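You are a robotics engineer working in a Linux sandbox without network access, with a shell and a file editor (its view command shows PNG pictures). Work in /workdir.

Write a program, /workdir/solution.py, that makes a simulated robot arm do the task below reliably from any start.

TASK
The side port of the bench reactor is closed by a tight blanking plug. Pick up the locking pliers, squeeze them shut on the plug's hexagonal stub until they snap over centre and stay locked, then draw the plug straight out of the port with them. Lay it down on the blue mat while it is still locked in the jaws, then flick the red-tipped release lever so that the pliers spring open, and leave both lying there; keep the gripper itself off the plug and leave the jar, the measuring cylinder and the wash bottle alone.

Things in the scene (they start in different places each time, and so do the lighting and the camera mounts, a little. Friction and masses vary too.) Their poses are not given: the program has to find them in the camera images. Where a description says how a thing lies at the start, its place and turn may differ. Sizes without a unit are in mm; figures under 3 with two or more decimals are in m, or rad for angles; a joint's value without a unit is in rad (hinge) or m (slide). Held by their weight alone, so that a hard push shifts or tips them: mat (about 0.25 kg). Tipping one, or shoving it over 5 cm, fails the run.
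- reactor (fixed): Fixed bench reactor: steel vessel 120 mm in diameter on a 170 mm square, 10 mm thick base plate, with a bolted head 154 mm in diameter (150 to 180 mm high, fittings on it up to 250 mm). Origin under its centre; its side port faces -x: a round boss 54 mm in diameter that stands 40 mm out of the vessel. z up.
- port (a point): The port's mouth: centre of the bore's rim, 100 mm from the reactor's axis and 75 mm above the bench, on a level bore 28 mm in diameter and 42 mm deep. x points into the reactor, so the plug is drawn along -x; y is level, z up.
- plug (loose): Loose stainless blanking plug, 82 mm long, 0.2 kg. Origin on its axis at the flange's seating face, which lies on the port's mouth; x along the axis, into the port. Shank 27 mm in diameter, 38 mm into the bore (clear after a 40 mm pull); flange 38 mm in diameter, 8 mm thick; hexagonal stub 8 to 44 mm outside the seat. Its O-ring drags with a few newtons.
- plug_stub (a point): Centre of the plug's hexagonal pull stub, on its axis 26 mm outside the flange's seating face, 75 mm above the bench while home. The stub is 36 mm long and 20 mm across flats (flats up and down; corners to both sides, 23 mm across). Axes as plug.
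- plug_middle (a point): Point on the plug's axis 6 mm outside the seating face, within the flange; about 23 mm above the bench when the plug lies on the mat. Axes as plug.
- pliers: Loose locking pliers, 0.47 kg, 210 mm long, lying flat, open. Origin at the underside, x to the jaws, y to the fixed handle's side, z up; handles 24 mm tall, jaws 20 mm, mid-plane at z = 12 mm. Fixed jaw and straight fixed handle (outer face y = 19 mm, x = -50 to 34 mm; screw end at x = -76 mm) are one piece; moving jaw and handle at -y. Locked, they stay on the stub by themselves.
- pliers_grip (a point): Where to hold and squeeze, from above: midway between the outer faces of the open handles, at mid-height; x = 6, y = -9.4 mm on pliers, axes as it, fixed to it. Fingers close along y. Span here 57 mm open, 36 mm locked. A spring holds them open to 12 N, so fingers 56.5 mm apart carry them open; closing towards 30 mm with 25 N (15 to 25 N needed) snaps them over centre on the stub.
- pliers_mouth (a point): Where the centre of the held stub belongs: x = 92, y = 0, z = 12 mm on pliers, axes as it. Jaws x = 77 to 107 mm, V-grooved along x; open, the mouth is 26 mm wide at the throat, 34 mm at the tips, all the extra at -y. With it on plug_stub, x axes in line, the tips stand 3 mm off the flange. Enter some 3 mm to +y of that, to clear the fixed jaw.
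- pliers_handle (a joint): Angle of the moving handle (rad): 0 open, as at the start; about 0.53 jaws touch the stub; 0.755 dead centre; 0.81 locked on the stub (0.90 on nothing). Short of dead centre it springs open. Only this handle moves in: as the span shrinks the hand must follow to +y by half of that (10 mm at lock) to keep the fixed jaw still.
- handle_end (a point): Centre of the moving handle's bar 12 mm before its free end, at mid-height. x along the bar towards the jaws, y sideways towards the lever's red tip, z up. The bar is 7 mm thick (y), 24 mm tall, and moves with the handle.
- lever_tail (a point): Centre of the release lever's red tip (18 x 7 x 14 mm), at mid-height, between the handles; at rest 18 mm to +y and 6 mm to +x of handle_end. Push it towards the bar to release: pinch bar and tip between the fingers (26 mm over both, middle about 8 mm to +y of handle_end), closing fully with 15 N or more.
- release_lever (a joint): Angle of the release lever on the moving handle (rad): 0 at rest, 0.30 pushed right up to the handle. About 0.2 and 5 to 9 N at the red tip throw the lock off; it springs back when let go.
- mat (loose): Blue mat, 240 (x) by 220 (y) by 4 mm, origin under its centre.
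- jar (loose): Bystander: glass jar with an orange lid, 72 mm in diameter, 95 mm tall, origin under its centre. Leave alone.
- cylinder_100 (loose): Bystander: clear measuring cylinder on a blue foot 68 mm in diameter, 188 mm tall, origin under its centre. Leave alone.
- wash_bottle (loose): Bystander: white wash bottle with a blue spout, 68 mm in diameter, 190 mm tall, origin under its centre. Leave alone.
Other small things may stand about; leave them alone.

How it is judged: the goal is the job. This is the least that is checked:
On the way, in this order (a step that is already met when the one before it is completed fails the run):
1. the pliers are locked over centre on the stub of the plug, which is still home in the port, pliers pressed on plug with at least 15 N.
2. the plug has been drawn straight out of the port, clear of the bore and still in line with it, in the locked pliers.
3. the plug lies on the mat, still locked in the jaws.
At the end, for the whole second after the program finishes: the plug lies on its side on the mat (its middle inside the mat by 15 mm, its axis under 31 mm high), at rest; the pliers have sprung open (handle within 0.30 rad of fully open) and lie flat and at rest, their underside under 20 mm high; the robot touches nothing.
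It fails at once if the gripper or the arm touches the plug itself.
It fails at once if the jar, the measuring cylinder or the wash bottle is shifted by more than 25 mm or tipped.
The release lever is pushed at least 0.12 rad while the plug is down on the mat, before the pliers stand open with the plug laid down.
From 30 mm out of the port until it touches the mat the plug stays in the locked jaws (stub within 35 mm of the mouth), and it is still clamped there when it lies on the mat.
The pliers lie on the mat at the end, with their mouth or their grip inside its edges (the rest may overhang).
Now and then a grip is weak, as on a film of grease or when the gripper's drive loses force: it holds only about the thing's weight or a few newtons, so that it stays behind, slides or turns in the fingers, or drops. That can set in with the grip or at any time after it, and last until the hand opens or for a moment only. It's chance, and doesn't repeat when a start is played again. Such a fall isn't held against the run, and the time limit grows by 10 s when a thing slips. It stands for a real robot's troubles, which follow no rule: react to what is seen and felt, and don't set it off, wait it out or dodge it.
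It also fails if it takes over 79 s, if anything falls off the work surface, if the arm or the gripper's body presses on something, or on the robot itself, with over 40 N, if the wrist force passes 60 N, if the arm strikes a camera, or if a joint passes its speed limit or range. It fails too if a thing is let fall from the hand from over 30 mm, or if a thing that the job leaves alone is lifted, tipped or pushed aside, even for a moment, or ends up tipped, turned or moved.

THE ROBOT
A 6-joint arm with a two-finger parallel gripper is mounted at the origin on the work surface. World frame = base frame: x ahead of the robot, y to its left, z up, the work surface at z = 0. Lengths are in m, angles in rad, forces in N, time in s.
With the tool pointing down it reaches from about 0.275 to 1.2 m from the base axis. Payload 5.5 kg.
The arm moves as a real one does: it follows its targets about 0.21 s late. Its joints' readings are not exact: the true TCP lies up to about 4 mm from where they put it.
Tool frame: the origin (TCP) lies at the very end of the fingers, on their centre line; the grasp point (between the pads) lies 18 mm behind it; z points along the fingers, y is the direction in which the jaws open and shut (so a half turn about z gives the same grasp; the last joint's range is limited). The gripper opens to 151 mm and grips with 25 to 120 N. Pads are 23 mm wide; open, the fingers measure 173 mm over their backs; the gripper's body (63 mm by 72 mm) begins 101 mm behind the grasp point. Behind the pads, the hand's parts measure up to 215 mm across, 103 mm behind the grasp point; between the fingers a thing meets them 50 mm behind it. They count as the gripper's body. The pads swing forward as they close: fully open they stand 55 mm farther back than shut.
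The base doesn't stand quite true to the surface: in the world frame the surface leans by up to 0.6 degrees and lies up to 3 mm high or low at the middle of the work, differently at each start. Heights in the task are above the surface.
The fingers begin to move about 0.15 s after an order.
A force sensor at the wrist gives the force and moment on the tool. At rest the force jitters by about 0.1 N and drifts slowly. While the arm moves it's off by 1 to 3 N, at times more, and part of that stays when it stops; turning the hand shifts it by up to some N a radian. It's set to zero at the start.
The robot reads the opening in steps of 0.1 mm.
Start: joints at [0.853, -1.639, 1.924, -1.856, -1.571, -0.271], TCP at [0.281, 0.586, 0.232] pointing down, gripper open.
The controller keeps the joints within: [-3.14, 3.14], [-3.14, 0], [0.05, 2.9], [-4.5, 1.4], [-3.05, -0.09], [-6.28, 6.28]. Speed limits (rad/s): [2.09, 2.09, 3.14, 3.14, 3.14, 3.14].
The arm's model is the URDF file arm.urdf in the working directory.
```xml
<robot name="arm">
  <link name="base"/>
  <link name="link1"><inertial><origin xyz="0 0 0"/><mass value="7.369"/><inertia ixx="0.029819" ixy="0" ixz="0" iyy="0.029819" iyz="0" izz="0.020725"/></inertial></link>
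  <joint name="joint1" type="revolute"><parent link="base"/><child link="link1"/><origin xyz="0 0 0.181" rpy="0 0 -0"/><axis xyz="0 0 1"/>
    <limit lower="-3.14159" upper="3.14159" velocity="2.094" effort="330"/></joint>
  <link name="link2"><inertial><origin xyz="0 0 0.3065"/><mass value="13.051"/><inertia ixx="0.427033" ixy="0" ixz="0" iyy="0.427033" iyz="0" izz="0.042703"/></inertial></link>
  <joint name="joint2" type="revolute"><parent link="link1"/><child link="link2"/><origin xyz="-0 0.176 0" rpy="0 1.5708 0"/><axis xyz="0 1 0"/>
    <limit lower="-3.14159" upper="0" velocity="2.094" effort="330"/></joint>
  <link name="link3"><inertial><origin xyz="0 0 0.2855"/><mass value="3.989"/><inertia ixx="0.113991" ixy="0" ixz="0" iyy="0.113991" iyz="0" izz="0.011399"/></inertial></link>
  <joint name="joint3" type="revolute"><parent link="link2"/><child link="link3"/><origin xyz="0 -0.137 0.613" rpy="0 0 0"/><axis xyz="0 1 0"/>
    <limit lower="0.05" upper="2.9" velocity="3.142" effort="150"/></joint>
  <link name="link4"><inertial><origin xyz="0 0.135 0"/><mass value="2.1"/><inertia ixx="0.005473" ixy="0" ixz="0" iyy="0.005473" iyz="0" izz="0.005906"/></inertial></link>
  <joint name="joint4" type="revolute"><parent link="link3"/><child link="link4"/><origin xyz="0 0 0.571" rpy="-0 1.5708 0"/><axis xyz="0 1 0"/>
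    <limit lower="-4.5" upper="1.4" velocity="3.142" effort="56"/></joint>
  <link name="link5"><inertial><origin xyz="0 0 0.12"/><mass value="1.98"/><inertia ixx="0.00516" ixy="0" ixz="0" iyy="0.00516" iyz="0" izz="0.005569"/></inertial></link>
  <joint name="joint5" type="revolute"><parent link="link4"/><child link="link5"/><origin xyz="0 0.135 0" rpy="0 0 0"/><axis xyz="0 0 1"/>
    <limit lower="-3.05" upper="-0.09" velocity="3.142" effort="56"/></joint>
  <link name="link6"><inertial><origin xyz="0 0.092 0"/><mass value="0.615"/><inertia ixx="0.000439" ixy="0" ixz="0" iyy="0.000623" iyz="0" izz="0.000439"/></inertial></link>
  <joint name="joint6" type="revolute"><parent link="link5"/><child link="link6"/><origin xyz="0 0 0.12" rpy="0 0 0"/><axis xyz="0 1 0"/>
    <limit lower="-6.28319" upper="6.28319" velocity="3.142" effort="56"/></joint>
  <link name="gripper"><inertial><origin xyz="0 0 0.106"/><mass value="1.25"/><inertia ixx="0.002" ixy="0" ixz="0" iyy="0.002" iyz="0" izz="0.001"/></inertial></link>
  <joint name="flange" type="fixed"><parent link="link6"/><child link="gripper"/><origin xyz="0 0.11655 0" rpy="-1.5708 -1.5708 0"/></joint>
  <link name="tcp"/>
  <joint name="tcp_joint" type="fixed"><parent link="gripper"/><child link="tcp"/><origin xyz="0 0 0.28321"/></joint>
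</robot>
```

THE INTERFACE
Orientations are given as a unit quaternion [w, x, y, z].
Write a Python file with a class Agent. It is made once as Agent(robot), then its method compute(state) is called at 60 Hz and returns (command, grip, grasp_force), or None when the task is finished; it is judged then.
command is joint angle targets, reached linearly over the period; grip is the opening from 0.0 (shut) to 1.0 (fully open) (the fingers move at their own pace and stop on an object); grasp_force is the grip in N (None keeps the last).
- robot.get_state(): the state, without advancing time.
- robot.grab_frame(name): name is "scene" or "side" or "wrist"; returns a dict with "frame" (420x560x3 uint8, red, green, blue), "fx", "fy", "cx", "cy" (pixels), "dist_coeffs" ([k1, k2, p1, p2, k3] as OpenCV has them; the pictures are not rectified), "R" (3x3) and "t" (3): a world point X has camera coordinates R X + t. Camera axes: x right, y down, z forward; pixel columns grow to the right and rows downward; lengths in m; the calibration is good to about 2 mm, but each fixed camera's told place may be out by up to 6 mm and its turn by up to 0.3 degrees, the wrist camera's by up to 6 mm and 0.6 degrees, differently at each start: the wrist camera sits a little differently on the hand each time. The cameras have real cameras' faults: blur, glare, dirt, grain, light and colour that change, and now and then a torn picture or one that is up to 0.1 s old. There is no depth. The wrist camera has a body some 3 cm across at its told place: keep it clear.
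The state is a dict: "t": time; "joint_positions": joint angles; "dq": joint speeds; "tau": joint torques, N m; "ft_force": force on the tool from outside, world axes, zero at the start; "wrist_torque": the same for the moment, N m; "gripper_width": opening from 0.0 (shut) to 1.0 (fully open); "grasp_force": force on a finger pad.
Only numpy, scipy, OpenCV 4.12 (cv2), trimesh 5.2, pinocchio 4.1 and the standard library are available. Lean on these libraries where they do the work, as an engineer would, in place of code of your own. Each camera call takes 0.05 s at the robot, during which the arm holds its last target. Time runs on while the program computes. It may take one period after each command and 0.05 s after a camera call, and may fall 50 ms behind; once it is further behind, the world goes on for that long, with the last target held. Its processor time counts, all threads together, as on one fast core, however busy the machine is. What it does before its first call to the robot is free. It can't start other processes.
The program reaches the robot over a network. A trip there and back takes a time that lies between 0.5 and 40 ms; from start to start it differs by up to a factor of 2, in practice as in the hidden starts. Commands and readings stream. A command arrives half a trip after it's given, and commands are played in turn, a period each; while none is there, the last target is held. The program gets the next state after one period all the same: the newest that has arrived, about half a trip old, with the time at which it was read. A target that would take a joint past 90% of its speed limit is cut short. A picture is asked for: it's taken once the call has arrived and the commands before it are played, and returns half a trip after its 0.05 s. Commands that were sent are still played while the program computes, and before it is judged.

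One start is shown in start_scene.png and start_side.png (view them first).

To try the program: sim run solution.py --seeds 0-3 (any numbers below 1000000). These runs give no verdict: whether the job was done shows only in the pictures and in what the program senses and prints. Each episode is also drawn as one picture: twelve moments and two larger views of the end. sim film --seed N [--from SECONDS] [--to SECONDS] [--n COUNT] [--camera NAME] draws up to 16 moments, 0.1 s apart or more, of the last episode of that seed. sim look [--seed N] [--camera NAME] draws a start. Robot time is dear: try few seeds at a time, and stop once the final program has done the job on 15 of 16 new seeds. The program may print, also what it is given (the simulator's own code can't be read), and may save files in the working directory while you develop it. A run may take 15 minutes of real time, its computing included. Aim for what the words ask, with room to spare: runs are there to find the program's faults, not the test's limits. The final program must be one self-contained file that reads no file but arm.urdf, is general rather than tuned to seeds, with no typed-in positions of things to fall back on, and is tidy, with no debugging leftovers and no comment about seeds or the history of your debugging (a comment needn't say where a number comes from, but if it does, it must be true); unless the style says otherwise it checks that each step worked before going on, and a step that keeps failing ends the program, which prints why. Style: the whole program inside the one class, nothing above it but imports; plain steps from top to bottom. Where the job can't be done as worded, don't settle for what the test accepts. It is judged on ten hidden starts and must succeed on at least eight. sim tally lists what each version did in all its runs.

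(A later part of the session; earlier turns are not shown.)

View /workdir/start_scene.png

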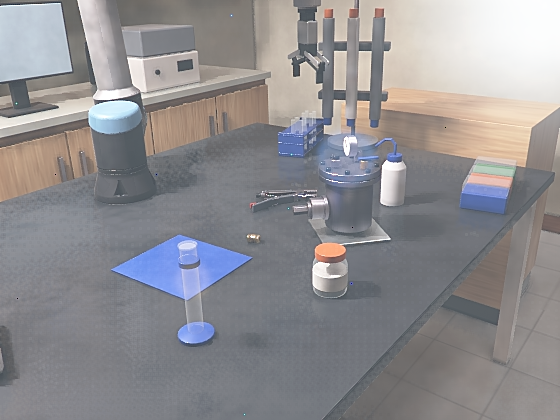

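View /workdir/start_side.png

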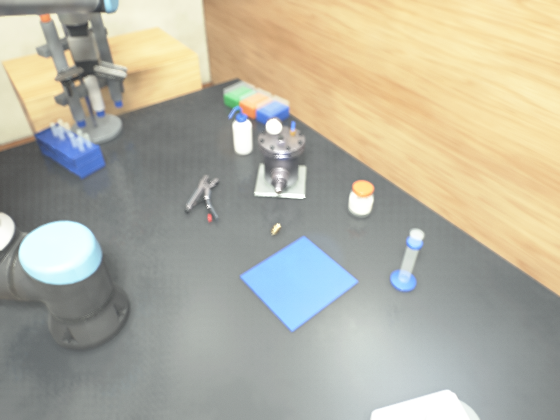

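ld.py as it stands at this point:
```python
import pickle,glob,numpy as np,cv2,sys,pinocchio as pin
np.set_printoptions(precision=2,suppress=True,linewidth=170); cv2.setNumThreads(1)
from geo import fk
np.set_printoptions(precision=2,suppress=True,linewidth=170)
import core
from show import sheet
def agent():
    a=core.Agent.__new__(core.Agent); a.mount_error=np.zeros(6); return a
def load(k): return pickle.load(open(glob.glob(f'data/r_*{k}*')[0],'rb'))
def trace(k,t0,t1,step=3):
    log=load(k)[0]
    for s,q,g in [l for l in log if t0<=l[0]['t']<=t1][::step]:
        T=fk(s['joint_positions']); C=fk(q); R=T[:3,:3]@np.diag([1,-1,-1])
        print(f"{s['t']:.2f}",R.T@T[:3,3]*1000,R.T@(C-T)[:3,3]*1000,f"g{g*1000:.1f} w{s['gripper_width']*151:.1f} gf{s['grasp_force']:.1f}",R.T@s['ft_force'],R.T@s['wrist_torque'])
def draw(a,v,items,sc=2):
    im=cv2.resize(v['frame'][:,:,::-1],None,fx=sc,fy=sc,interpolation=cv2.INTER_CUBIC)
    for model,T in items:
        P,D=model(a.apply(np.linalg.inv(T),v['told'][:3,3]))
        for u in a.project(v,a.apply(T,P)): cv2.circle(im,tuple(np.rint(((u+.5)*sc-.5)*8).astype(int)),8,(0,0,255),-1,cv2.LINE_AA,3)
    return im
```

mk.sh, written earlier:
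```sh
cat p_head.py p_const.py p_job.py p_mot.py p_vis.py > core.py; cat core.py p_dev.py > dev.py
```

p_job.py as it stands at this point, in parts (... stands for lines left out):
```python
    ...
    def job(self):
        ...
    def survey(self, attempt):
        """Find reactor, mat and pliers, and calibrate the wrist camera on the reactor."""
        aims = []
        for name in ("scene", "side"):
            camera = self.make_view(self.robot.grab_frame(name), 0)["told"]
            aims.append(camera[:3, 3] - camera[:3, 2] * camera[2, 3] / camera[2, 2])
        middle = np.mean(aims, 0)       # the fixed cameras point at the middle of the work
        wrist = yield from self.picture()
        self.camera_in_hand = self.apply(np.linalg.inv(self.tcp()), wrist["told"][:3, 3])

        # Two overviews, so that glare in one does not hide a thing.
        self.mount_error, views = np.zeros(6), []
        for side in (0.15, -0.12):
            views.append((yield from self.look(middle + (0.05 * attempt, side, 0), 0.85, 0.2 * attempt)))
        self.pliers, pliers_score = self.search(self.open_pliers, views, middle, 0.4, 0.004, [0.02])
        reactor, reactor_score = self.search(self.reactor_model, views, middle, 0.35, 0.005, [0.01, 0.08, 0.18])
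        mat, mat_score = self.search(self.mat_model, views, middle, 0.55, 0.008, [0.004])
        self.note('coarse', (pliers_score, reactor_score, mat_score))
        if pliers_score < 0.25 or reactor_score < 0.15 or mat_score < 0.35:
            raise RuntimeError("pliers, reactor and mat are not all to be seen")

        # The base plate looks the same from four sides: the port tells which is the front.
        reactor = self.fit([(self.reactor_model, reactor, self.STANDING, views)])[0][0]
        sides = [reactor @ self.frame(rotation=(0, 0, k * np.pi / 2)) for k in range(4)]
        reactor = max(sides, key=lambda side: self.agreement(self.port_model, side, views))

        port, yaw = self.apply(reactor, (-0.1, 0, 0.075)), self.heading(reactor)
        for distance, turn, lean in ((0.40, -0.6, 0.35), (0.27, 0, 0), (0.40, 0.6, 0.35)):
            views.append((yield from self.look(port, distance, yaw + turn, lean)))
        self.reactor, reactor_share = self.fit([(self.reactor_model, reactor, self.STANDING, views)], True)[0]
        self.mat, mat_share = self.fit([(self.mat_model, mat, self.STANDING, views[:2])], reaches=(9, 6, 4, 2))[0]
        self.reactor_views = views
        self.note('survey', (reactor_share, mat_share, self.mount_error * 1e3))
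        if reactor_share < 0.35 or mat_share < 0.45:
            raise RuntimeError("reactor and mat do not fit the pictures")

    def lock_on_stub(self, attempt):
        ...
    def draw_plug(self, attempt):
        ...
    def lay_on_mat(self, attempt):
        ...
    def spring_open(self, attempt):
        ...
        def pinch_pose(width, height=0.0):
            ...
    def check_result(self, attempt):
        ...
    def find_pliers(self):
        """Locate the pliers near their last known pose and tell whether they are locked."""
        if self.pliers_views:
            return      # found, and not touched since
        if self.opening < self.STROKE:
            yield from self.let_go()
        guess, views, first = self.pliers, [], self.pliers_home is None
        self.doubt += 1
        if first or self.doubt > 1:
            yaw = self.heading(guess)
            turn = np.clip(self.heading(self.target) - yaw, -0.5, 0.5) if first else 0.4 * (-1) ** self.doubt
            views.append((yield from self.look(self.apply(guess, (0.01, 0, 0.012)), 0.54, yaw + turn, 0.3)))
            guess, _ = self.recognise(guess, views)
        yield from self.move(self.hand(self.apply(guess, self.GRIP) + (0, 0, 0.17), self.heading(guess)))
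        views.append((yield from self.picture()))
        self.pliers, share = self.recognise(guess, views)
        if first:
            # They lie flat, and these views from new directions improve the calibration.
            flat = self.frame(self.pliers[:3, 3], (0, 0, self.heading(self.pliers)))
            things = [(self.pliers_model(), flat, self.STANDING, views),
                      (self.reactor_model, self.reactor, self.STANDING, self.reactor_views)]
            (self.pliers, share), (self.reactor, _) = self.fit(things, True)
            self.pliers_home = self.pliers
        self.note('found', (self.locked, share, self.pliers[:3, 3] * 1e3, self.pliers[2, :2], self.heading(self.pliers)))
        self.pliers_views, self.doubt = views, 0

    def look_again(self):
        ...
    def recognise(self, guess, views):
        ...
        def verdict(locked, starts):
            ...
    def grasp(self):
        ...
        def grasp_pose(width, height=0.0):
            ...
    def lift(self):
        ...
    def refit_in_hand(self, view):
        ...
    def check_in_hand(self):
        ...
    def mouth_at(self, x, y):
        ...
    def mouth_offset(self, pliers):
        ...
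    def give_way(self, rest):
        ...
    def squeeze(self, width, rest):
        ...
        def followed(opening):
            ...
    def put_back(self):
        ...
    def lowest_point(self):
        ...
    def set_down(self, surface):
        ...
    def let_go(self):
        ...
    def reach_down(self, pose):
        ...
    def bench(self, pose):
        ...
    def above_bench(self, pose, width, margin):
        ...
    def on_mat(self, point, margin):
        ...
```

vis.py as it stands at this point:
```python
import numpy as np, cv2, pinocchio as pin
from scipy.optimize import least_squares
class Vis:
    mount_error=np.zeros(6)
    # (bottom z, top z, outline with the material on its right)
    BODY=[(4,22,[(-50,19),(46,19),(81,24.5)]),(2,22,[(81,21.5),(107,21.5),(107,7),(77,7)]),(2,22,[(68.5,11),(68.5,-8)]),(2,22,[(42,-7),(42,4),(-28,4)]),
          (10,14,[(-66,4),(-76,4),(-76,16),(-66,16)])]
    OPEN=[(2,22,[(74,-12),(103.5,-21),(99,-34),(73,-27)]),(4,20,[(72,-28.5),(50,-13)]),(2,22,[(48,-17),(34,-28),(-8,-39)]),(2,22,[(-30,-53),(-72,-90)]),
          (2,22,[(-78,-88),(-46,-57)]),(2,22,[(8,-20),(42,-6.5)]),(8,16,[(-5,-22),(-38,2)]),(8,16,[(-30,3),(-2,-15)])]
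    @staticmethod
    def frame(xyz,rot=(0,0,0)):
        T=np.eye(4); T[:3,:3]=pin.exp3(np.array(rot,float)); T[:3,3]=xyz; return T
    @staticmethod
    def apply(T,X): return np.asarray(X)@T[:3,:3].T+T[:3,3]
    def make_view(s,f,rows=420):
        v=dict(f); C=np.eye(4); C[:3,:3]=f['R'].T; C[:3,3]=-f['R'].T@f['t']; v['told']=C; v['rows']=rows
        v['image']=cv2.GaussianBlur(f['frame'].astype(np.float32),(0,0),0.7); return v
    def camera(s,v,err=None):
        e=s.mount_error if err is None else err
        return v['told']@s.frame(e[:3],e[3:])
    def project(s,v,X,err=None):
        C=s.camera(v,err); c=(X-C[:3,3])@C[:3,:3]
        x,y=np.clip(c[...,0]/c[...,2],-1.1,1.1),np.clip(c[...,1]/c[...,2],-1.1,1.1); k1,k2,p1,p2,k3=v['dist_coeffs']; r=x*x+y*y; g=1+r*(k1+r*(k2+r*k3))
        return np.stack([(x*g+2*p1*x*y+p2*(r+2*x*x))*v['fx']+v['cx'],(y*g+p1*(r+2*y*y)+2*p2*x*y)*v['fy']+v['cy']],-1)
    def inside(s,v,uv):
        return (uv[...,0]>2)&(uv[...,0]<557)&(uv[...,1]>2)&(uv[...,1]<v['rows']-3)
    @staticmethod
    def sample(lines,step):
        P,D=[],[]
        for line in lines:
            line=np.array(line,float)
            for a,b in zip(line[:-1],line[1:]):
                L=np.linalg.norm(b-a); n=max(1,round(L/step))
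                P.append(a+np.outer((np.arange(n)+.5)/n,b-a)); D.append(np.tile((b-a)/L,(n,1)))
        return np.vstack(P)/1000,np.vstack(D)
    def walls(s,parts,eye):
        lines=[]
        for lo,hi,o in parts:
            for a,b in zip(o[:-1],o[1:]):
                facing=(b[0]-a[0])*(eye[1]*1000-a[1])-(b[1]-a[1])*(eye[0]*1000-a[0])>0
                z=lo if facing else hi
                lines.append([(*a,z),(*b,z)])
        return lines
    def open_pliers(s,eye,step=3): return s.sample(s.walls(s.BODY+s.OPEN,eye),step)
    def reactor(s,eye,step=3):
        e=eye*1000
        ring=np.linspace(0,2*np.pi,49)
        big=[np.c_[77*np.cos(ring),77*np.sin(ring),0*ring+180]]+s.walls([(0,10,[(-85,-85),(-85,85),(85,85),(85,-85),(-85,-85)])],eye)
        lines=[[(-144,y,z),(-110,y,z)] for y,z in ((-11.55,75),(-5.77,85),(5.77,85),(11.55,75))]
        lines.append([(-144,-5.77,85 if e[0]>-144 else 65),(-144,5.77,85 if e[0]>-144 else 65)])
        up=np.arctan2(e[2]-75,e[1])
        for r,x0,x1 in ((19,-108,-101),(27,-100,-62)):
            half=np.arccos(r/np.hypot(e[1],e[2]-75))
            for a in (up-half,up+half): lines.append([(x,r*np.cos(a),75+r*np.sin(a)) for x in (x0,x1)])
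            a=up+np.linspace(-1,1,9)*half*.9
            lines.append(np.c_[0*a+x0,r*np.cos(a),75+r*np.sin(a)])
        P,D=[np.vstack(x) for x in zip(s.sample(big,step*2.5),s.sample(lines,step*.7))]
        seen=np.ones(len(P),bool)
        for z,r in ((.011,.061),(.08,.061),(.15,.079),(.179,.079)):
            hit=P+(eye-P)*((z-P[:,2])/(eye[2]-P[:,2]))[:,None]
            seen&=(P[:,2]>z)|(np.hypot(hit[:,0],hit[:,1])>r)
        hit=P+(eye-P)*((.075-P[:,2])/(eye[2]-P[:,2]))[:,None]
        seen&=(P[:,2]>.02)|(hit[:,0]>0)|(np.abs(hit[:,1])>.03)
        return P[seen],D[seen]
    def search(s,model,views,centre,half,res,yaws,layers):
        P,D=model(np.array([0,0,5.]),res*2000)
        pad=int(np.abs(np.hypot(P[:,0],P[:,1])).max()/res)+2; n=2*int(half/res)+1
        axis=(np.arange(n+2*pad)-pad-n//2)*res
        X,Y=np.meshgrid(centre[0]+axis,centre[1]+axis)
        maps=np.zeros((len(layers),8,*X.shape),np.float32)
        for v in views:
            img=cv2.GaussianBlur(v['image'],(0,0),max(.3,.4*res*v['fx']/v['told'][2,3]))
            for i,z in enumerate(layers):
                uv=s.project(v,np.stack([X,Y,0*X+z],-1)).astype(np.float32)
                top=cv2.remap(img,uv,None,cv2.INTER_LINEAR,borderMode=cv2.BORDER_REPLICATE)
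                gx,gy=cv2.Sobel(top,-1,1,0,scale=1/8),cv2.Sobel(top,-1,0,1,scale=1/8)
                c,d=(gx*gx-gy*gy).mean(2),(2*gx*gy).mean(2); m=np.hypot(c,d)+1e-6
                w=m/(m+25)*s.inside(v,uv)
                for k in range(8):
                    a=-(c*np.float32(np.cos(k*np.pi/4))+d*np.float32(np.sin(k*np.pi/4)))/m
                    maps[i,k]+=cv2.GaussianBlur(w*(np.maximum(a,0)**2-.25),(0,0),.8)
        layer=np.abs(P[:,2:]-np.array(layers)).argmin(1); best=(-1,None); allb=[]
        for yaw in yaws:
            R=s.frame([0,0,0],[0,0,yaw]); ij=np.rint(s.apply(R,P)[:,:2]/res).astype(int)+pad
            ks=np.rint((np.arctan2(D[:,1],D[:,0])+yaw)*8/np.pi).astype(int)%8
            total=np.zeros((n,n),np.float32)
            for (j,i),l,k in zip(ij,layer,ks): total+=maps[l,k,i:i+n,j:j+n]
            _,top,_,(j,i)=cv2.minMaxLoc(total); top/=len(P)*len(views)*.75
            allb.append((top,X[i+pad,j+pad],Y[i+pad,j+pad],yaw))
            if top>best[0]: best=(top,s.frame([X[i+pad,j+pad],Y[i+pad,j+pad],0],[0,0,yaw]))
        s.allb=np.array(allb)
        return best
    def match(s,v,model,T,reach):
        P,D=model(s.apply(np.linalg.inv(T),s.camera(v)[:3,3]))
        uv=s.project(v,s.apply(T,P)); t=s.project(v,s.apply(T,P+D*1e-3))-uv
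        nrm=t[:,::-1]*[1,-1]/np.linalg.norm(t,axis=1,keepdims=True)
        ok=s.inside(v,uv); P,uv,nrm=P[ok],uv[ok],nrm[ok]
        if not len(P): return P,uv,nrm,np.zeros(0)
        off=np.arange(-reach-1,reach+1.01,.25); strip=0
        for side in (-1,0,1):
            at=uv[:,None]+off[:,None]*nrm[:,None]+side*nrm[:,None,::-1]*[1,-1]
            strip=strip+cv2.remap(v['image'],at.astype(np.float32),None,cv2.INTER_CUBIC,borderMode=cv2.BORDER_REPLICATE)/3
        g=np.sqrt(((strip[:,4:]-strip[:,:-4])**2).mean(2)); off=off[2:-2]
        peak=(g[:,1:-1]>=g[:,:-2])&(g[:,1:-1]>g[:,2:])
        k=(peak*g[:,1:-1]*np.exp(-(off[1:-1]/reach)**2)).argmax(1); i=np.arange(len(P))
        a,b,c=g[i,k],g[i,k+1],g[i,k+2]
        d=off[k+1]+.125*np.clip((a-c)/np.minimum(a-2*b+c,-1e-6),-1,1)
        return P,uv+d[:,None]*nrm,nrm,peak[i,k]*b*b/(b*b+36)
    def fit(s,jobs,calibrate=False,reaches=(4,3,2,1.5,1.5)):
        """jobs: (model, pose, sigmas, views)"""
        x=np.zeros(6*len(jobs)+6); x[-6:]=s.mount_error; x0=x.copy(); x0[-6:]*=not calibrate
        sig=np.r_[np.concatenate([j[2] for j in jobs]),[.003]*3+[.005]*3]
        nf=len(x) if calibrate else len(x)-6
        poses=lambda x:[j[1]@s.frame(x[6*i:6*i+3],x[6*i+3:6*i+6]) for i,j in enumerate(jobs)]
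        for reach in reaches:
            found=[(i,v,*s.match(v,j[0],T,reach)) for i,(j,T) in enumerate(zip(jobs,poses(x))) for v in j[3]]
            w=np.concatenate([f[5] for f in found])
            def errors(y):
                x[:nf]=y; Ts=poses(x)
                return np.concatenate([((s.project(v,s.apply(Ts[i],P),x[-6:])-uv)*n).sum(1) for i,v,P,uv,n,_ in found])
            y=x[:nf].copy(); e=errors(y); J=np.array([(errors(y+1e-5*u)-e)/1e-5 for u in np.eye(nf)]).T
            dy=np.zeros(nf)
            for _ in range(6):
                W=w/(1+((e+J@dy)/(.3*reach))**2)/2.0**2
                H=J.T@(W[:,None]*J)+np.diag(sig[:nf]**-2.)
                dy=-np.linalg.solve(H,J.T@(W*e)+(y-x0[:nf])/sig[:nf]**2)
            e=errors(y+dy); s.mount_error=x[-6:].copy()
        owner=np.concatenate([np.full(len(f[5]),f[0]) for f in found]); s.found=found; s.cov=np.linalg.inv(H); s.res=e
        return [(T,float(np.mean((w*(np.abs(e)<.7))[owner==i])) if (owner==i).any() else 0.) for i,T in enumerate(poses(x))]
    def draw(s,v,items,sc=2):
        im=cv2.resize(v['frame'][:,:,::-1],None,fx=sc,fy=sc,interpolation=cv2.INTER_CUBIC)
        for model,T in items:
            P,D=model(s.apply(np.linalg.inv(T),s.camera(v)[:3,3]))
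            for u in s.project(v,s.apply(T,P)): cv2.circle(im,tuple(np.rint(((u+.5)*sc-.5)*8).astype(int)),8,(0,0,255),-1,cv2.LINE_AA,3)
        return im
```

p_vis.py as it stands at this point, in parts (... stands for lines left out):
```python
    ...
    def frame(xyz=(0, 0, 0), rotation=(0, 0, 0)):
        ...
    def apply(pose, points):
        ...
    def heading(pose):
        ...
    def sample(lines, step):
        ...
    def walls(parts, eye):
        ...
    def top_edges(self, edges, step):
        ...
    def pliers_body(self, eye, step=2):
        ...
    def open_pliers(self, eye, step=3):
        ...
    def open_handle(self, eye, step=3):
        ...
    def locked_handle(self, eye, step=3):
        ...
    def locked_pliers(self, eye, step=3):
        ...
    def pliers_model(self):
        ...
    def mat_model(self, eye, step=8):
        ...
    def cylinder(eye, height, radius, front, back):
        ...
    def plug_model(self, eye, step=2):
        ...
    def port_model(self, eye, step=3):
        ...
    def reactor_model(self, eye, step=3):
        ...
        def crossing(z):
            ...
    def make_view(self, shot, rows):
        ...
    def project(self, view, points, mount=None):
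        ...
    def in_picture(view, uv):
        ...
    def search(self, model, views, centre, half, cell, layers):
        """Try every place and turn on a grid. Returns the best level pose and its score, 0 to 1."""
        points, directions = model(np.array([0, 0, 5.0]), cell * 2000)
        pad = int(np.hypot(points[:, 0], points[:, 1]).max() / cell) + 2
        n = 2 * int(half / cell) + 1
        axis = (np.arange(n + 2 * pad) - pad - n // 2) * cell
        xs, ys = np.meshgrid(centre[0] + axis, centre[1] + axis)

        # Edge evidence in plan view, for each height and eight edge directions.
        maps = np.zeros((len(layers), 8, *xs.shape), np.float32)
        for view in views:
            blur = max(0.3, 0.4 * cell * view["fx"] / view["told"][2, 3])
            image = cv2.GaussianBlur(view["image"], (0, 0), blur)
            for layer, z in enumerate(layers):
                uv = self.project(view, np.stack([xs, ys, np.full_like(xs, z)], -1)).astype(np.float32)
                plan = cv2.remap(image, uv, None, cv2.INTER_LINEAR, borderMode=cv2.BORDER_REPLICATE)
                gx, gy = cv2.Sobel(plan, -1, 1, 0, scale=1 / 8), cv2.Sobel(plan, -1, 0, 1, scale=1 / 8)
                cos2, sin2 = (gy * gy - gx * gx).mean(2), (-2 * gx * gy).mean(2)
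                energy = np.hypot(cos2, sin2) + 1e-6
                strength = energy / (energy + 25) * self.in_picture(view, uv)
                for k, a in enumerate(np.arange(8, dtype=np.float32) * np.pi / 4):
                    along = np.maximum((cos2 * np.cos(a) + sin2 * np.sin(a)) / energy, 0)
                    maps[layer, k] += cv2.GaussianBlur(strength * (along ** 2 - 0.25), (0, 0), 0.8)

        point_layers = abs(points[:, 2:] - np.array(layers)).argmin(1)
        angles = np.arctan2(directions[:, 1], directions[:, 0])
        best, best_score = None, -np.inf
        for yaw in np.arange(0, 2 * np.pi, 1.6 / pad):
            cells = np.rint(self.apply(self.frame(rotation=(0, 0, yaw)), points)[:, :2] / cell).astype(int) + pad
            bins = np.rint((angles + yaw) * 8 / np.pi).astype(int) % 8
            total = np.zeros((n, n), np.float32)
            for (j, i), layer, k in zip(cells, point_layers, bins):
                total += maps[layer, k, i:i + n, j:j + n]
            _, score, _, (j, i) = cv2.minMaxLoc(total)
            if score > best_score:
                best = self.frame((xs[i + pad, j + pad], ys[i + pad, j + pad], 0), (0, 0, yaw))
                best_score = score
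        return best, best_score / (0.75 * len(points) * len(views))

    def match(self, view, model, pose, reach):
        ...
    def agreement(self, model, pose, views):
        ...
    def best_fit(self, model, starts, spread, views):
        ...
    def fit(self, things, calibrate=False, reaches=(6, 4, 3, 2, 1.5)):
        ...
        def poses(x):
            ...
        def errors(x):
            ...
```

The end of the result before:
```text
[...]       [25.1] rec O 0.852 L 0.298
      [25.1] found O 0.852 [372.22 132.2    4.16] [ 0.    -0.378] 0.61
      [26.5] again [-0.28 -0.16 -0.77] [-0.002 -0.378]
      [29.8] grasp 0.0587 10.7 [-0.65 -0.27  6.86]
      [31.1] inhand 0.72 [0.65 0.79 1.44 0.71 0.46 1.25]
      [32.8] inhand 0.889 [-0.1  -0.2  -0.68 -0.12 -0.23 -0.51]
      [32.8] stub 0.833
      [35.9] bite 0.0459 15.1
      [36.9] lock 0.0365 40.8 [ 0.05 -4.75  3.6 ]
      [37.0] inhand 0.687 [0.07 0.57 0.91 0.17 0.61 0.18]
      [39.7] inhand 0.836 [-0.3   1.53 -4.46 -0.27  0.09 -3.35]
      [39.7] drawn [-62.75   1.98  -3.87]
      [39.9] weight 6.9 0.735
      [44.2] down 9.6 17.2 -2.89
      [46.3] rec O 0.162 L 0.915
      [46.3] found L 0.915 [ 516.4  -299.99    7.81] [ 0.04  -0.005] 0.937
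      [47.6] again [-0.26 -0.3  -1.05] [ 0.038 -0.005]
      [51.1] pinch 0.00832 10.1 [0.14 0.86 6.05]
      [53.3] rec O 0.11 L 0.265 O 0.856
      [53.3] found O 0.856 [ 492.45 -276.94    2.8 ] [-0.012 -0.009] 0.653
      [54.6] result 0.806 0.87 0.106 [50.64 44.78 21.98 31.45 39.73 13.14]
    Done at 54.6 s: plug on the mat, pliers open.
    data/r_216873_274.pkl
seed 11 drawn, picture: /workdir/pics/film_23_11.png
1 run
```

```bash
cd /workdir; sed -i 's/-0.5, 0.5) if first else 0.4/-0.5, 0.5) if self.doubt == 1 else 0.4/' p_job.py; sh mk.sh
cat > t11.py <<'E'
from ld import *
from multiprocessing import Pool
def deg(im,mode,rng):
    x=im.astype('f4')
    if mode=='dark': x=x*.35+rng.normal(0,4,x.shape)
    if mode=='noise': x=x*.7+rng.normal(0,13,x.shape)
    if mode=='blur': x=cv2.GaussianBlur(x,(0,0),1.3)*.8+20
    if mode=='over': x=x*(215/np.median(x[:245]))
    if mode=='haze': x=x*.4+140+rng.normal(0,2,x.shape)
    return np.clip(x,0,255).astype('u1')
def run(arg):
  k,mode=arg
  try:
    rng=np.random.default_rng(0); log,pics,notes=load(k); a=agent(); a.note=lambda *x:0; a.pliers_home=None
    V=[a.make_view(dict(p[2],frame=deg(p[2]['frame'],mode,rng)),p[1]) for p in pics]; S=[n for n in notes if n[1]=='found'][0][3]
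    views=V[3:5]; middle=np.array([.59,.135,0])
    P,ps=a.search(a.open_pliers,views,middle,.4,.004,[.02]); R,rs=a.search(a.reactor_model,views,middle,.35,.005,[.01,.08,.18]); M,ms=a.search(a.mat_model,views,middle,.55,.008,[.004])
    R=a.fit([(a.reactor_model,R,a.STANDING,views)])[0][0]
    sides=[R@a.frame(rotation=(0,0,k*np.pi/2)) for k in range(4)]; ag=[a.agreement(a.port_model,s,views) for s in sides]; R=sides[np.argmax(ag)]
    a.reactor,rq=a.fit([(a.reactor_model,R,a.STANDING,V[3:8])],True)[0]; a.mat,mq=a.fit([(a.mat_model,M,a.STANDING,views)],reaches=(9,6,4,2))[0]
    P,q1=a.recognise(P,V[8:9]); P,q2=a.recognise(P,V[8:10])
    (P,_),(R,_)=a.fit([(a.open_pliers,a.frame(P[:3,3],(0,0,a.heading(P))),a.STANDING,V[8:10]),(a.reactor_model,a.reactor,a.STANDING,V[3:8])],True)
    n=[n for n in notes if n[1]=='stub'][0]; sq=a.fit([(a.port_model,R,a.KNOWN,[V[12]])],reaches=(3,2,1.5))[0][1]
    H=fk(pics[12][3]['joint_positions'])@n[3]['H']; Q,hq=a.fit([(a.pliers_body,H,a.IN_HAND,[V[12]])])[0]
    return f"{k} {mode:5} search {ps:.2f} {rs:.2f} {ms:.2f} side {np.sort(ag)[::-1][:2]} fit {rq:.2f} {mq:.2f} rec {q1:.2f} {q2:.2f} stub {sq:.2f} hand {hq:.2f} dP {(P-S['P'])[:3,3]*1e3} dS {(a.apply(R,a.STUB)-a.apply(S['R'],a.STUB))*1e3} dH {(a.apply(Q,a.MOUTH)-a.apply(H,a.MOUTH))*1e3}"
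  except Exception as e: return f'{k} {mode} FAIL {e!r}'
if __name__=='__main__':
  ks=sys.argv[1:] or ('_967','_748','_831','_439','_274','_646')
  for r in Pool(4).imap(run,[(k,m) for m in ('none','dark','noise','blur','over','haze') for k in ks]): print(r)
E
OMP_NUM_THREADS=1 OPENBLAS_NUM_THREADS=1 python3 t11.py
```

```text
_967 none  search 0.54 0.31 0.79 side [0.58 0.11] fit 0.64 0.95 rec 0.77 0.84 stub 0.77 hand 0.98 dP [-0.09  0.03 -0.32] dS [-0.06  0.06 -0.1 ] dH [-0.06  0.06 -0.01]
_748 none  search 0.57 0.30 0.62 side [0.65 0.06] fit 0.70 0.92 rec 0.92 0.89 stub 0.71 hand 0.89 dP [-0.05  0.01 -0.31] dS [-0.05  0.01 -0.08] dH [-0.09 -0.   -0.25]
_831 none  search 0.57 0.32 0.66 side [0.62 0.11] fit 0.67 0.93 rec 0.88 0.87 stub 0.75 hand 0.95 dP [ 0.01 -0.01  0.08] dS [ 0.02 -0.    0.04] dH [ 0.02 -0.    0.01]
_439 none  search 0.59 0.33 0.73 side [0.73 0.15] fit 0.76 0.97 rec 0.91 0.87 stub 0.89 hand 0.72 dP [0.01 0.01 0.05] dS [ 0.01 -0.    0.01] dH [ 0.   -0.01 -0.07]
_274 none  search 0.55 0.30 0.68 side [0.64 0.15] fit 0.68 0.98 rec 0.85 0.84 stub 0.76 hand 0.14 dP [0.01 0.   0.02] dS [0.01 0.   0.01] dH [-0.85 -0.84 -0.57]
_646 none  search 0.56 0.32 0.66 side [0.71 0.1 ] fit 0.72 0.96 rec 0.86 0.84 stub 0.82 hand 0.99 dP [ 0.01 -0.03 -0.22] dS [-0.   -0.01 -0.03] dH [-0.02 -0.02 -0.15]
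_967 dark  search 0.42 0.24 0.60 side [0.33 0.08] fit 0.44 0.74 rec 0.68 0.69 stub 0.56 hand 0.88 dP [-0.07  0.07 -0.37] dS [-0.01  0.15  0.08] dH [-0.05  0.14  0.04]
_748 dark  search 0.46 0.25 0.40 side [0.46 0.06] fit 0.55 0.63 rec 0.81 0.77 stub 0.50 hand 0.75 dP [-0.04  0.03 -0.25] dS [ 0.03  0.09 -0.06] dH [-0.09  0.06  0.06]
_831 dark  search 0.43 0.25 0.45 side [0.43 0.1 ] fit 0.51 0.62 rec 0.73 0.70 stub 0.55 hand 0.80 dP [-0.01  0.05  0.16] dS [-0.01  0.11 -0.04] dH [-0.04 -0.04 -0.04]
_439 dark  search 0.47 0.28 0.55 side [0.51 0.13] fit 0.61 0.81 rec 0.78 0.79 stub 0.64 hand 0.67 dP [-0.09  0.03 -0.14] dS [-0.02  0.1  -0.33] dH [-0.13 -0.03 -0.25]
_274 dark  search 0.45 0.25 0.54 side [0.48 0.12] fit 0.55 0.84 rec 0.76 0.77 stub 0.49 hand 0.12 dP [0.02 0.11 0.2 ] dS [0.13 0.12 0.07] dH [-0.68 -0.33 -0.45]
_646 dark  search 0.46 0.26 0.48 side [0.51 0.11] fit 0.55 0.77 rec 0.75 0.75 stub 0.63 hand 0.91 dP [ 0.03  0.11 -0.07] dS [0.09 0.03 0.16] dH [0.09 0.13 0.18]
_967 noise search 0.49 0.29 0.73 side [0.53 0.28] fit 0.60 0.90 rec 0.80 0.80 stub 0.73 hand 0.96 dP [-0.14  0.17 -0.28] dS [-0.08  0.19  0.32] dH [-0.04  0.2   0.15]
_748 noise search 0.54 0.28 0.55 side [0.62 0.26] fit 0.67 0.83 rec 0.89 0.86 stub 0.67 hand 0.86 dP [-0.01  0.01 -0.2 ] dS [0.   0.01 0.04] dH [-0.13 -0.01 -0.12]
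_831 noise search 0.52 0.30 0.60 side [0.6 0.3] fit 0.65 0.86 rec 0.85 0.83 stub 0.75 hand 0.91 dP [-0.02  0.02  0.14] dS [-0.02  0.05 -0.07] dH [-0.04 -0.04 -0.23]
_439 noise search 0.55 0.32 0.68 side [0.69 0.29] fit 0.73 0.95 rec 0.88 0.86 stub 0.82 hand 0.73 dP [-0.11  0.08 -0.14] dS [-0.07  0.11 -0.25] dH [-0.14  0.02 -0.3 ]
_274 noise search 0.52 0.28 0.65 side [0.64 0.32] fit 0.68 0.95 rec 0.86 0.86 stub 0.72 hand 0.32 dP [0.07 0.1  0.31] dS [0.09 0.03 0.18] dH [-0.14 -0.69 -0.  ]
_646 noise search 0.53 0.30 0.60 side [0.66 0.33] fit 0.68 0.93 rec 0.81 0.81 stub 0.76 hand 0.97 dP [ 0.1   0.07 -0.22] dS [ 0.07 -0.02  0.18] dH [0.09 0.04 0.02]
_967 blur  search 0.46 0.29 0.77 side [0.33 0.06] fit 0.44 0.85 rec 0.67 0.70 stub 0.63 hand 0.88 dP [ 0.02 -0.12 -0.98] dS [ 0.25  0.25 -0.28] dH [-0.09  0.15  0.68]
_748 blur  search 0.49 0.30 0.59 side [0.39 0.03] fit 0.51 0.71 rec 0.85 0.81 stub 0.56 hand 0.82 dP [-0.23 -0.1  -0.75] dS [ 0.02  0.16 -0.42] dH [-0.22 -0.11 -0.08]
_831 blur  search 0.49 0.30 0.64 side [0.39 0.08] fit 0.49 0.75 rec 0.81 0.79 stub 0.59 hand 0.76 dP [-0.2  -0.09 -0.3 ] dS [ 0.02  0.13 -0.63] dH [-0.18 -0.12  0.12]
_439 blur  search 0.52 0.32 0.71 side [0.42 0.13] fit 0.55 0.87 rec 0.85 0.82 stub 0.57 hand 0.69 dP [-0.24 -0.28 -0.45] dS [-0.02  0.03 -1.06] dH [-0.33 -0.13 -0.24]
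_274 blur  search 0.49 0.29 0.67 side [0.42 0.11] fit 0.53 0.88 rec 0.81 0.79 stub 0.47 hand 0.12 dP [-0.27 -0.23 -0.49] dS [-0.06  0.07 -0.73] dH [-1.42 -0.75 -0.47]
_646 blur  search 0.49 0.31 0.63 side [0.45 0.08] fit 0.54 0.82 rec 0.71 0.71 stub 0.67 hand 0.91 dP [-0.04 -0.36 -0.44] dS [-0.08 -0.08 -0.34] dH [-0.16  0.05  0.61]
_967 over  search 0.50 0.21 0.70 side [0.09 0.08] fit 0.23 0.93 rec 0.82 0.74 stub 0.00 hand 0.66 dP [-3.47  1.13 -7.  ] dS [-212.34 -374.4     0.1 ] dH [-2.28  2.98 -0.29]
_748 over  search 0.52 0.25 0.28 side [0.65 0.09] fit 0.60 0.60 rec 0.78 0.75 stub 0.81 hand 0.62 dP [-0.28  0.29 -0.57] dS [-0.12  0.51  0.88] dH [0.3  1.45 3.14]
_831 over  search 0.42 0.29 0.61 side [0.59 0.11] fit 0.64 0.92 rec 0.95 0.85 stub 0.67 hand 0.66 dP [ 0.11 -0.34 -0.23] dS [ 0.18 -0.45 -0.3 ] dH [-0.    0.67  2.9 ]
_439 over  search 0.46 0.28 0.62 side [0.7  0.11] fit 0.72 0.96 rec 0.82 0.81 stub 0.88 hand 0.63 dP [ 0.16  0.14 -0.12] dS [ 0.12 -0.12 -0.01] dH [0.51 0.73 1.79]
_274 over  search 0.48 0.25 0.49 side [0.52 0.18] fit 0.55 0.92 rec 0.72 0.72 stub 0.46 hand 0.19 dP [-0.32  0.18  0.35] dS [0.16 0.3  0.57] dH [-1.23 -1.27 -1.15]
_646 over  search 0.54 0.22 0.43 side [0.52 0.08] fit 0.58 0.92 rec 0.64 0.65 stub 0.70 hand 0.40 dP [0.27 0.09 0.  ] dS [-0.21  0.08  0.72] dH [0.59 0.75 2.35]
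_967 haze  search 0.45 0.25 0.63 side [0.36 0.07] fit 0.47 0.79 rec 0.70 0.71 stub 0.60 hand 0.91 dP [-0.1   0.06 -0.41] dS [-0.04  0.13 -0.04] dH [-0.08  0.14  0.02]
_748 haze  search 0.49 0.26 0.44 side [0.49 0.03] fit 0.57 0.69 rec 0.83 0.80 stub 0.54 hand 0.78 dP [-0.05  0.03 -0.26] dS [ 0.03  0.08 -0.13] dH [-0.08  0.03 -0.04]
_831 haze  search 0.46 0.27 0.49 side [0.45 0.08] fit 0.53 0.67 rec 0.76 0.73 stub 0.56 hand 0.84 dP [-0.02  0.01  0.1 ] dS [ 0.    0.08 -0.08] dH [-0.05 -0.08 -0.07]
_439 haze  search 0.50 0.29 0.59 side [0.53 0.12] fit 0.63 0.85 rec 0.81 0.81 stub 0.70 hand 0.69 dP [-0.04  0.   -0.08] dS [ 0.    0.06 -0.22] dH [-0.08 -0.03 -0.15]
_274 haze  search 0.47 0.26 0.57 side [0.5 0.1] fit 0.57 0.87 rec 0.77 0.78 stub 0.54 hand 0.12 dP [0.   0.08 0.11] dS [0.09 0.11 0.06] dH [-0.74 -0.36 -0.62]
_646 haze  search 0.48 0.27 0.51 side [0.53 0.09] fit 0.57 0.81 rec 0.78 0.78 stub 0.66 hand 0.93 dP [ 0.    0.08 -0.05] dS [0.06 0.05 0.07] dH [0.04 0.11 0.1 ]
```

```bash
cd /workdir; python3 - <<'E'
def rep(a,b):
    global j
    assert j.count(a)==1,(j.count(a),a)
    j=j.replace(a,b)
def block(a,b,new):
    global j
    i=j.index(a); k=j.index(b,i); j=j[:i]+new+j[k:]
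j=open('p_vis.py').read()
block('    def search','        points, directions = model(np','''    def search(self, model, views, centre, half, cell, layers, count=1):
        """Try every place and turn on a grid. Returns level poses at the `count` best places."""
''')
block("        best, best_score = None","        for yaw in np","        scores, yaws = np.full((n, n), -np.inf, np.float32), np.zeros((n, n))\n")
block("            _, score, _, (j, i)","    def match",'''            yaws[total > scores] = yaw
            scores = np.maximum(scores, total)
        poses = []
        for _ in range(count):
            j, i = cv2.minMaxLoc(scores)[3]
            poses.append(self.frame((xs[i + pad, j + pad], ys[i + pad, j + pad], 0), (0, 0, yaws[i, j])))
            cv2.circle(scores, (j, i), pad // 3, -1e9, -1)
        return poses

''')
open('p_vis.py','w').write(j)
j=open('p_job.py').read()
block("        self.pliers, pliers_score","        port, yaw =",'''        starts = self.search(self.open_pliers, views, middle, 0.4, 0.004, [0.02], 3)
        self.pliers, pliers_share = self.best_fit(self.open_pliers, starts, self.STANDING, views)
        starts = self.search(self.mat_model, views, middle, 0.55, 0.008, [0.004], 3)
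        mat, mat_share = self.best_fit(self.mat_model, starts, self.STANDING, views)

        # The base plate looks the same from four sides: the port tells which is the front.
        sides = []
        for start in self.search(self.reactor_model, views, middle, 0.35, 0.005, [0.01, 0.08, 0.18], 4):
            pose = self.fit([(self.reactor_model, start, self.STANDING, views)])[0][0]
            sides += [pose @ self.frame(rotation=(0, 0, k * np.pi / 2)) for k in range(4)]
        shares = [self.agreement(self.port_model, side, views) + self.agreement(self.reactor_model, side, views)
                  for side in sides]
        reactor = sides[np.argmax(shares)]
        self.note('coarse', (pliers_share, mat_share, np.sort(shares)[::-1][:4]))
        if pliers_share < 0.35 or mat_share < 0.35 or max(shares) < 0.6:
            raise RuntimeError("pliers, mat and reactor are not all to be seen")

''')
rep("        self.mat, mat_share = self.fit([(self.mat_model, mat, self.STANDING, views[:2])], reaches=(9, 6, 4, 2))[0]\n","        self.mat = self.fit([(self.mat_model, mat, self.STANDING, views[:2])], reaches=(9, 6, 4, 2))[0][0]\n")
rep("(reactor_share, mat_share, self.mount","(reactor_share, self.mount")
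rep('''        if reactor_share < 0.35 or mat_share < 0.45:
            raise RuntimeError("reactor and mat do not fit the pictures")''','''        if reactor_share < 0.35:
            raise RuntimeError("the reactor does not fit the close pictures")''')
open('p_job.py','w').write(j)
j=open('t11.py').read()
block("    P,ps=a.search","    a.reactor,rq",'''    P,ps=a.best_fit(a.open_pliers,a.search(a.open_pliers,views,middle,.4,.004,[.02],3),a.STANDING,views); M,ms=a.best_fit(a.mat_model,a.search(a.mat_model,views,middle,.55,.008,[.004],3),a.STANDING,views); sides=[];rs=0
    for R in a.search(a.reactor_model,views,middle,.35,.005,[.01,.08,.18],4):
        R=a.fit([(a.reactor_model,R,a.STANDING,views)])[0][0]; sides+=[R@a.frame(rotation=(0,0,k*np.pi/2)) for k in range(4)]
    ag=[a.agreement(a.port_model,s,views)+a.agreement(a.reactor_model,s,views) for s in sides]; R=sides[np.argmax(ag)]
''')
rep("('none','dark','noise','blur','over','haze')","('none','dark','noise','over')"); rep("'_274',","'_11.',")
open('t11.py','w').write(j)
E
sh mk.sh; OMP_NUM_THREADS=1 OPENBLAS_NUM_THREADS=1 python3 t11.py
cat > t12.py <<'E'
from t11 import *
ims=[]
for k in ('_748','_831','_439','_646'):
    log,pics,notes=load(k); a=agent(); n=[n for n in notes if n[1]=='stub'][0]; a.mount_error=n[3]['E']; H=fk(pics[12][3]['joint_positions'])@n[3]['H']
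    v=a.make_view(dict(pics[12][2],frame=deg(pics[12][2]['frame'],'over',0)),210)
    ims.append(draw(a,v,[(a.pliers_body,H)],4)[200:900,850:1500])
sheet(ims,4,'m.png')
E
python3 t12.py
```

View /workdir/m.png

```text
_967 none  search 0.88 0.00 0.93 side [1.26 0.53] fit 0.64 0.96 rec 0.84 0.83 stub 0.77 hand 0.98 dP [-0.07  0.03 -0.25] dS [-0.05  0.05 -0.1 ] dH [-0.05  0.06  0.  ]
_748 none  search 0.89 0.00 0.73 side [1.32 0.59] fit 0.70 0.92 rec 0.92 0.89 stub 0.71 hand 0.89 dP [-0.05  0.01 -0.32] dS [-0.04  0.03 -0.11] dH [-0.09  0.   -0.26]
_831 none  search 0.94 0.00 0.93 side [1.34 0.55] fit 0.67 0.93 rec 0.88 0.87 stub 0.75 hand 0.95 dP [ 0.02 -0.01  0.1 ] dS [ 0.02 -0.01  0.04] dH [ 0.03 -0.02  0.02]
_439 none  search 0.91 0.00 0.97 side [1.53 0.55] fit 0.76 0.97 rec 0.92 0.87 stub 0.90 hand 0.72 dP [0.   0.01 0.  ] dS [0.   0.01 0.01] dH [-0.    0.01 -0.07]
_11. none  search 0.74 0.00 0.96 side [1.39 0.58] fit 0.70 0.97 rec 0.89 0.89 stub 0.66 hand 0.98 dP [ 0.01 -0.01 -0.26] dS [-0.01 -0.01 -0.04] dH [-0.01 -0.01 -0.11]
_646 none  search 0.86 0.00 0.96 side [1.44 0.48] fit 0.72 0.96 rec 0.86 0.84 stub 0.82 hand 0.99 dP [ 0.01 -0.03 -0.2 ] dS [-0.   -0.01 -0.07] dH [-0.03 -0.03 -0.17]
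_967 dark  search 0.74 0.00 0.72 side [0.8  0.45] fit 0.44 0.75 rec 0.69 0.69 stub 0.55 hand 0.88 dP [-0.1   0.07 -0.39] dS [-0.02  0.15  0.06] dH [-0.06  0.15  0.01]
_748 dark  search 0.78 0.00 0.48 side [1.01 0.52] fit 0.55 0.63 rec 0.81 0.78 stub 0.50 hand 0.75 dP [-0.05  0.04 -0.27] dS [ 0.02  0.1  -0.08] dH [-0.1   0.07  0.02]
_831 dark  search 0.78 0.00 0.62 side [0.98 0.47] fit 0.51 0.62 rec 0.73 0.70 stub 0.55 hand 0.80 dP [-0.01  0.06  0.17] dS [-0.02  0.12 -0.02] dH [-0.04 -0.04 -0.07]
_439 dark  search 0.81 0.00 0.81 side [1.13 0.5 ] fit 0.61 0.81 rec 0.77 0.79 stub 0.64 hand 0.67 dP [-0.09  0.03 -0.16] dS [-0.02  0.1  -0.33] dH [-0.13 -0.02 -0.25]
_11. dark  search 0.62 0.00 0.76 side [1.09 0.53] fit 0.57 0.78 rec 0.74 0.76 stub 0.54 hand 0.88 dP [ 0.01 -0.04 -0.38] dS [ 0.06  0.07 -0.27] dH [-0.05 -0.06 -0.25]
_646 dark  search 0.76 0.00 0.76 side [1.06 0.46] fit 0.55 0.77 rec 0.76 0.75 stub 0.63 hand 0.91 dP [ 0.04  0.11 -0.05] dS [0.1  0.03 0.17] dH [0.1  0.13 0.2 ]
_967 noise search 0.86 0.00 0.87 side [1.16 0.8 ] fit 0.60 0.91 rec 0.80 0.80 stub 0.73 hand 0.96 dP [-0.12  0.16 -0.24] dS [-0.06  0.16  0.32] dH [-0.03  0.18  0.14]
_748 noise search 0.87 0.00 0.67 side [1.29 0.78] fit 0.67 0.83 rec 0.90 0.86 stub 0.67 hand 0.86 dP [-0.02  0.02 -0.2 ] dS [-0.    0.03  0.06] dH [-0.13  0.   -0.1 ]
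_831 noise search 0.91 0.00 0.85 side [1.31 0.85] fit 0.65 0.86 rec 0.85 0.82 stub 0.75 hand 0.91 dP [-0.02  0.02  0.1 ] dS [-0.03  0.04 -0.09] dH [-0.05 -0.04 -0.23]
_439 noise search 0.88 0.00 0.95 side [1.46 0.81] fit 0.73 0.95 rec 0.83 0.85 stub 0.80 hand 0.73 dP [-0.12  0.1  -0.18] dS [-0.08  0.13 -0.23] dH [-0.14  0.06 -0.33]
_11. noise search 0.71 0.00 0.91 side [1.37 0.88] fit 0.69 0.94 rec 0.85 0.86 stub 0.69 hand 0.95 dP [-0.01 -0.09 -0.56] dS [ 0.02  0.02 -0.38] dH [-0.07 -0.04 -0.35]
_646 noise search 0.85 0.00 0.92 side [1.35 0.82] fit 0.68 0.93 rec 0.82 0.82 stub 0.76 hand 0.97 dP [ 0.11  0.07 -0.21] dS [ 0.08 -0.03  0.19] dH [0.1  0.03 0.03]
_967 over  search 0.75 0.00 0.90 side [1.29 0.43] fit 0.59 0.95 rec 0.82 0.80 stub 0.85 hand 0.66 dP [-0.43 -0.01 -1.88] dS [-0.31  0.16 -0.93] dH [-0.57  0.6   1.15]
_748 over  search 0.74 0.00 0.55 side [1.32 0.57] fit 0.60 0.60 rec 0.78 0.75 stub 0.81 hand 0.62 dP [-0.28  0.29 -0.58] dS [-0.12  0.51  0.88] dH [0.29 1.45 3.14]
_831 over  search 0.64 0.00 0.92 side [1.28 0.5 ] fit 0.64 0.92 rec 0.94 0.86 stub 0.67 hand 0.66 dP [ 0.1  -0.34 -0.26] dS [ 0.18 -0.46 -0.32] dH [-0.    0.65  2.91]
_439 over  search 0.60 0.00 0.96 side [1.44 0.47] fit 0.72 0.96 rec 0.82 0.80 stub 0.88 hand 0.63 dP [ 0.17  0.12 -0.11] dS [ 0.12 -0.13  0.03] dH [0.52 0.71 1.79]
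_11. over  search 0.49 0.00 0.94 side [1.35 0.48] fit 0.64 0.96 rec 0.56 0.68 stub 0.58 hand 0.60 dP [ 0.44 -0.04 -0.69] dS [ 0.31 -0.33  0.82] dH [0.56 0.92 3.48]
_646 over  search 0.75 0.00 0.91 side [1.09 0.41] fit 0.58 0.92 rec 0.66 0.64 stub 0.70 hand 0.40 dP [ 0.27  0.08 -0.14] dS [-0.21  0.07  0.71] dH [0.59 0.76 2.33]
```

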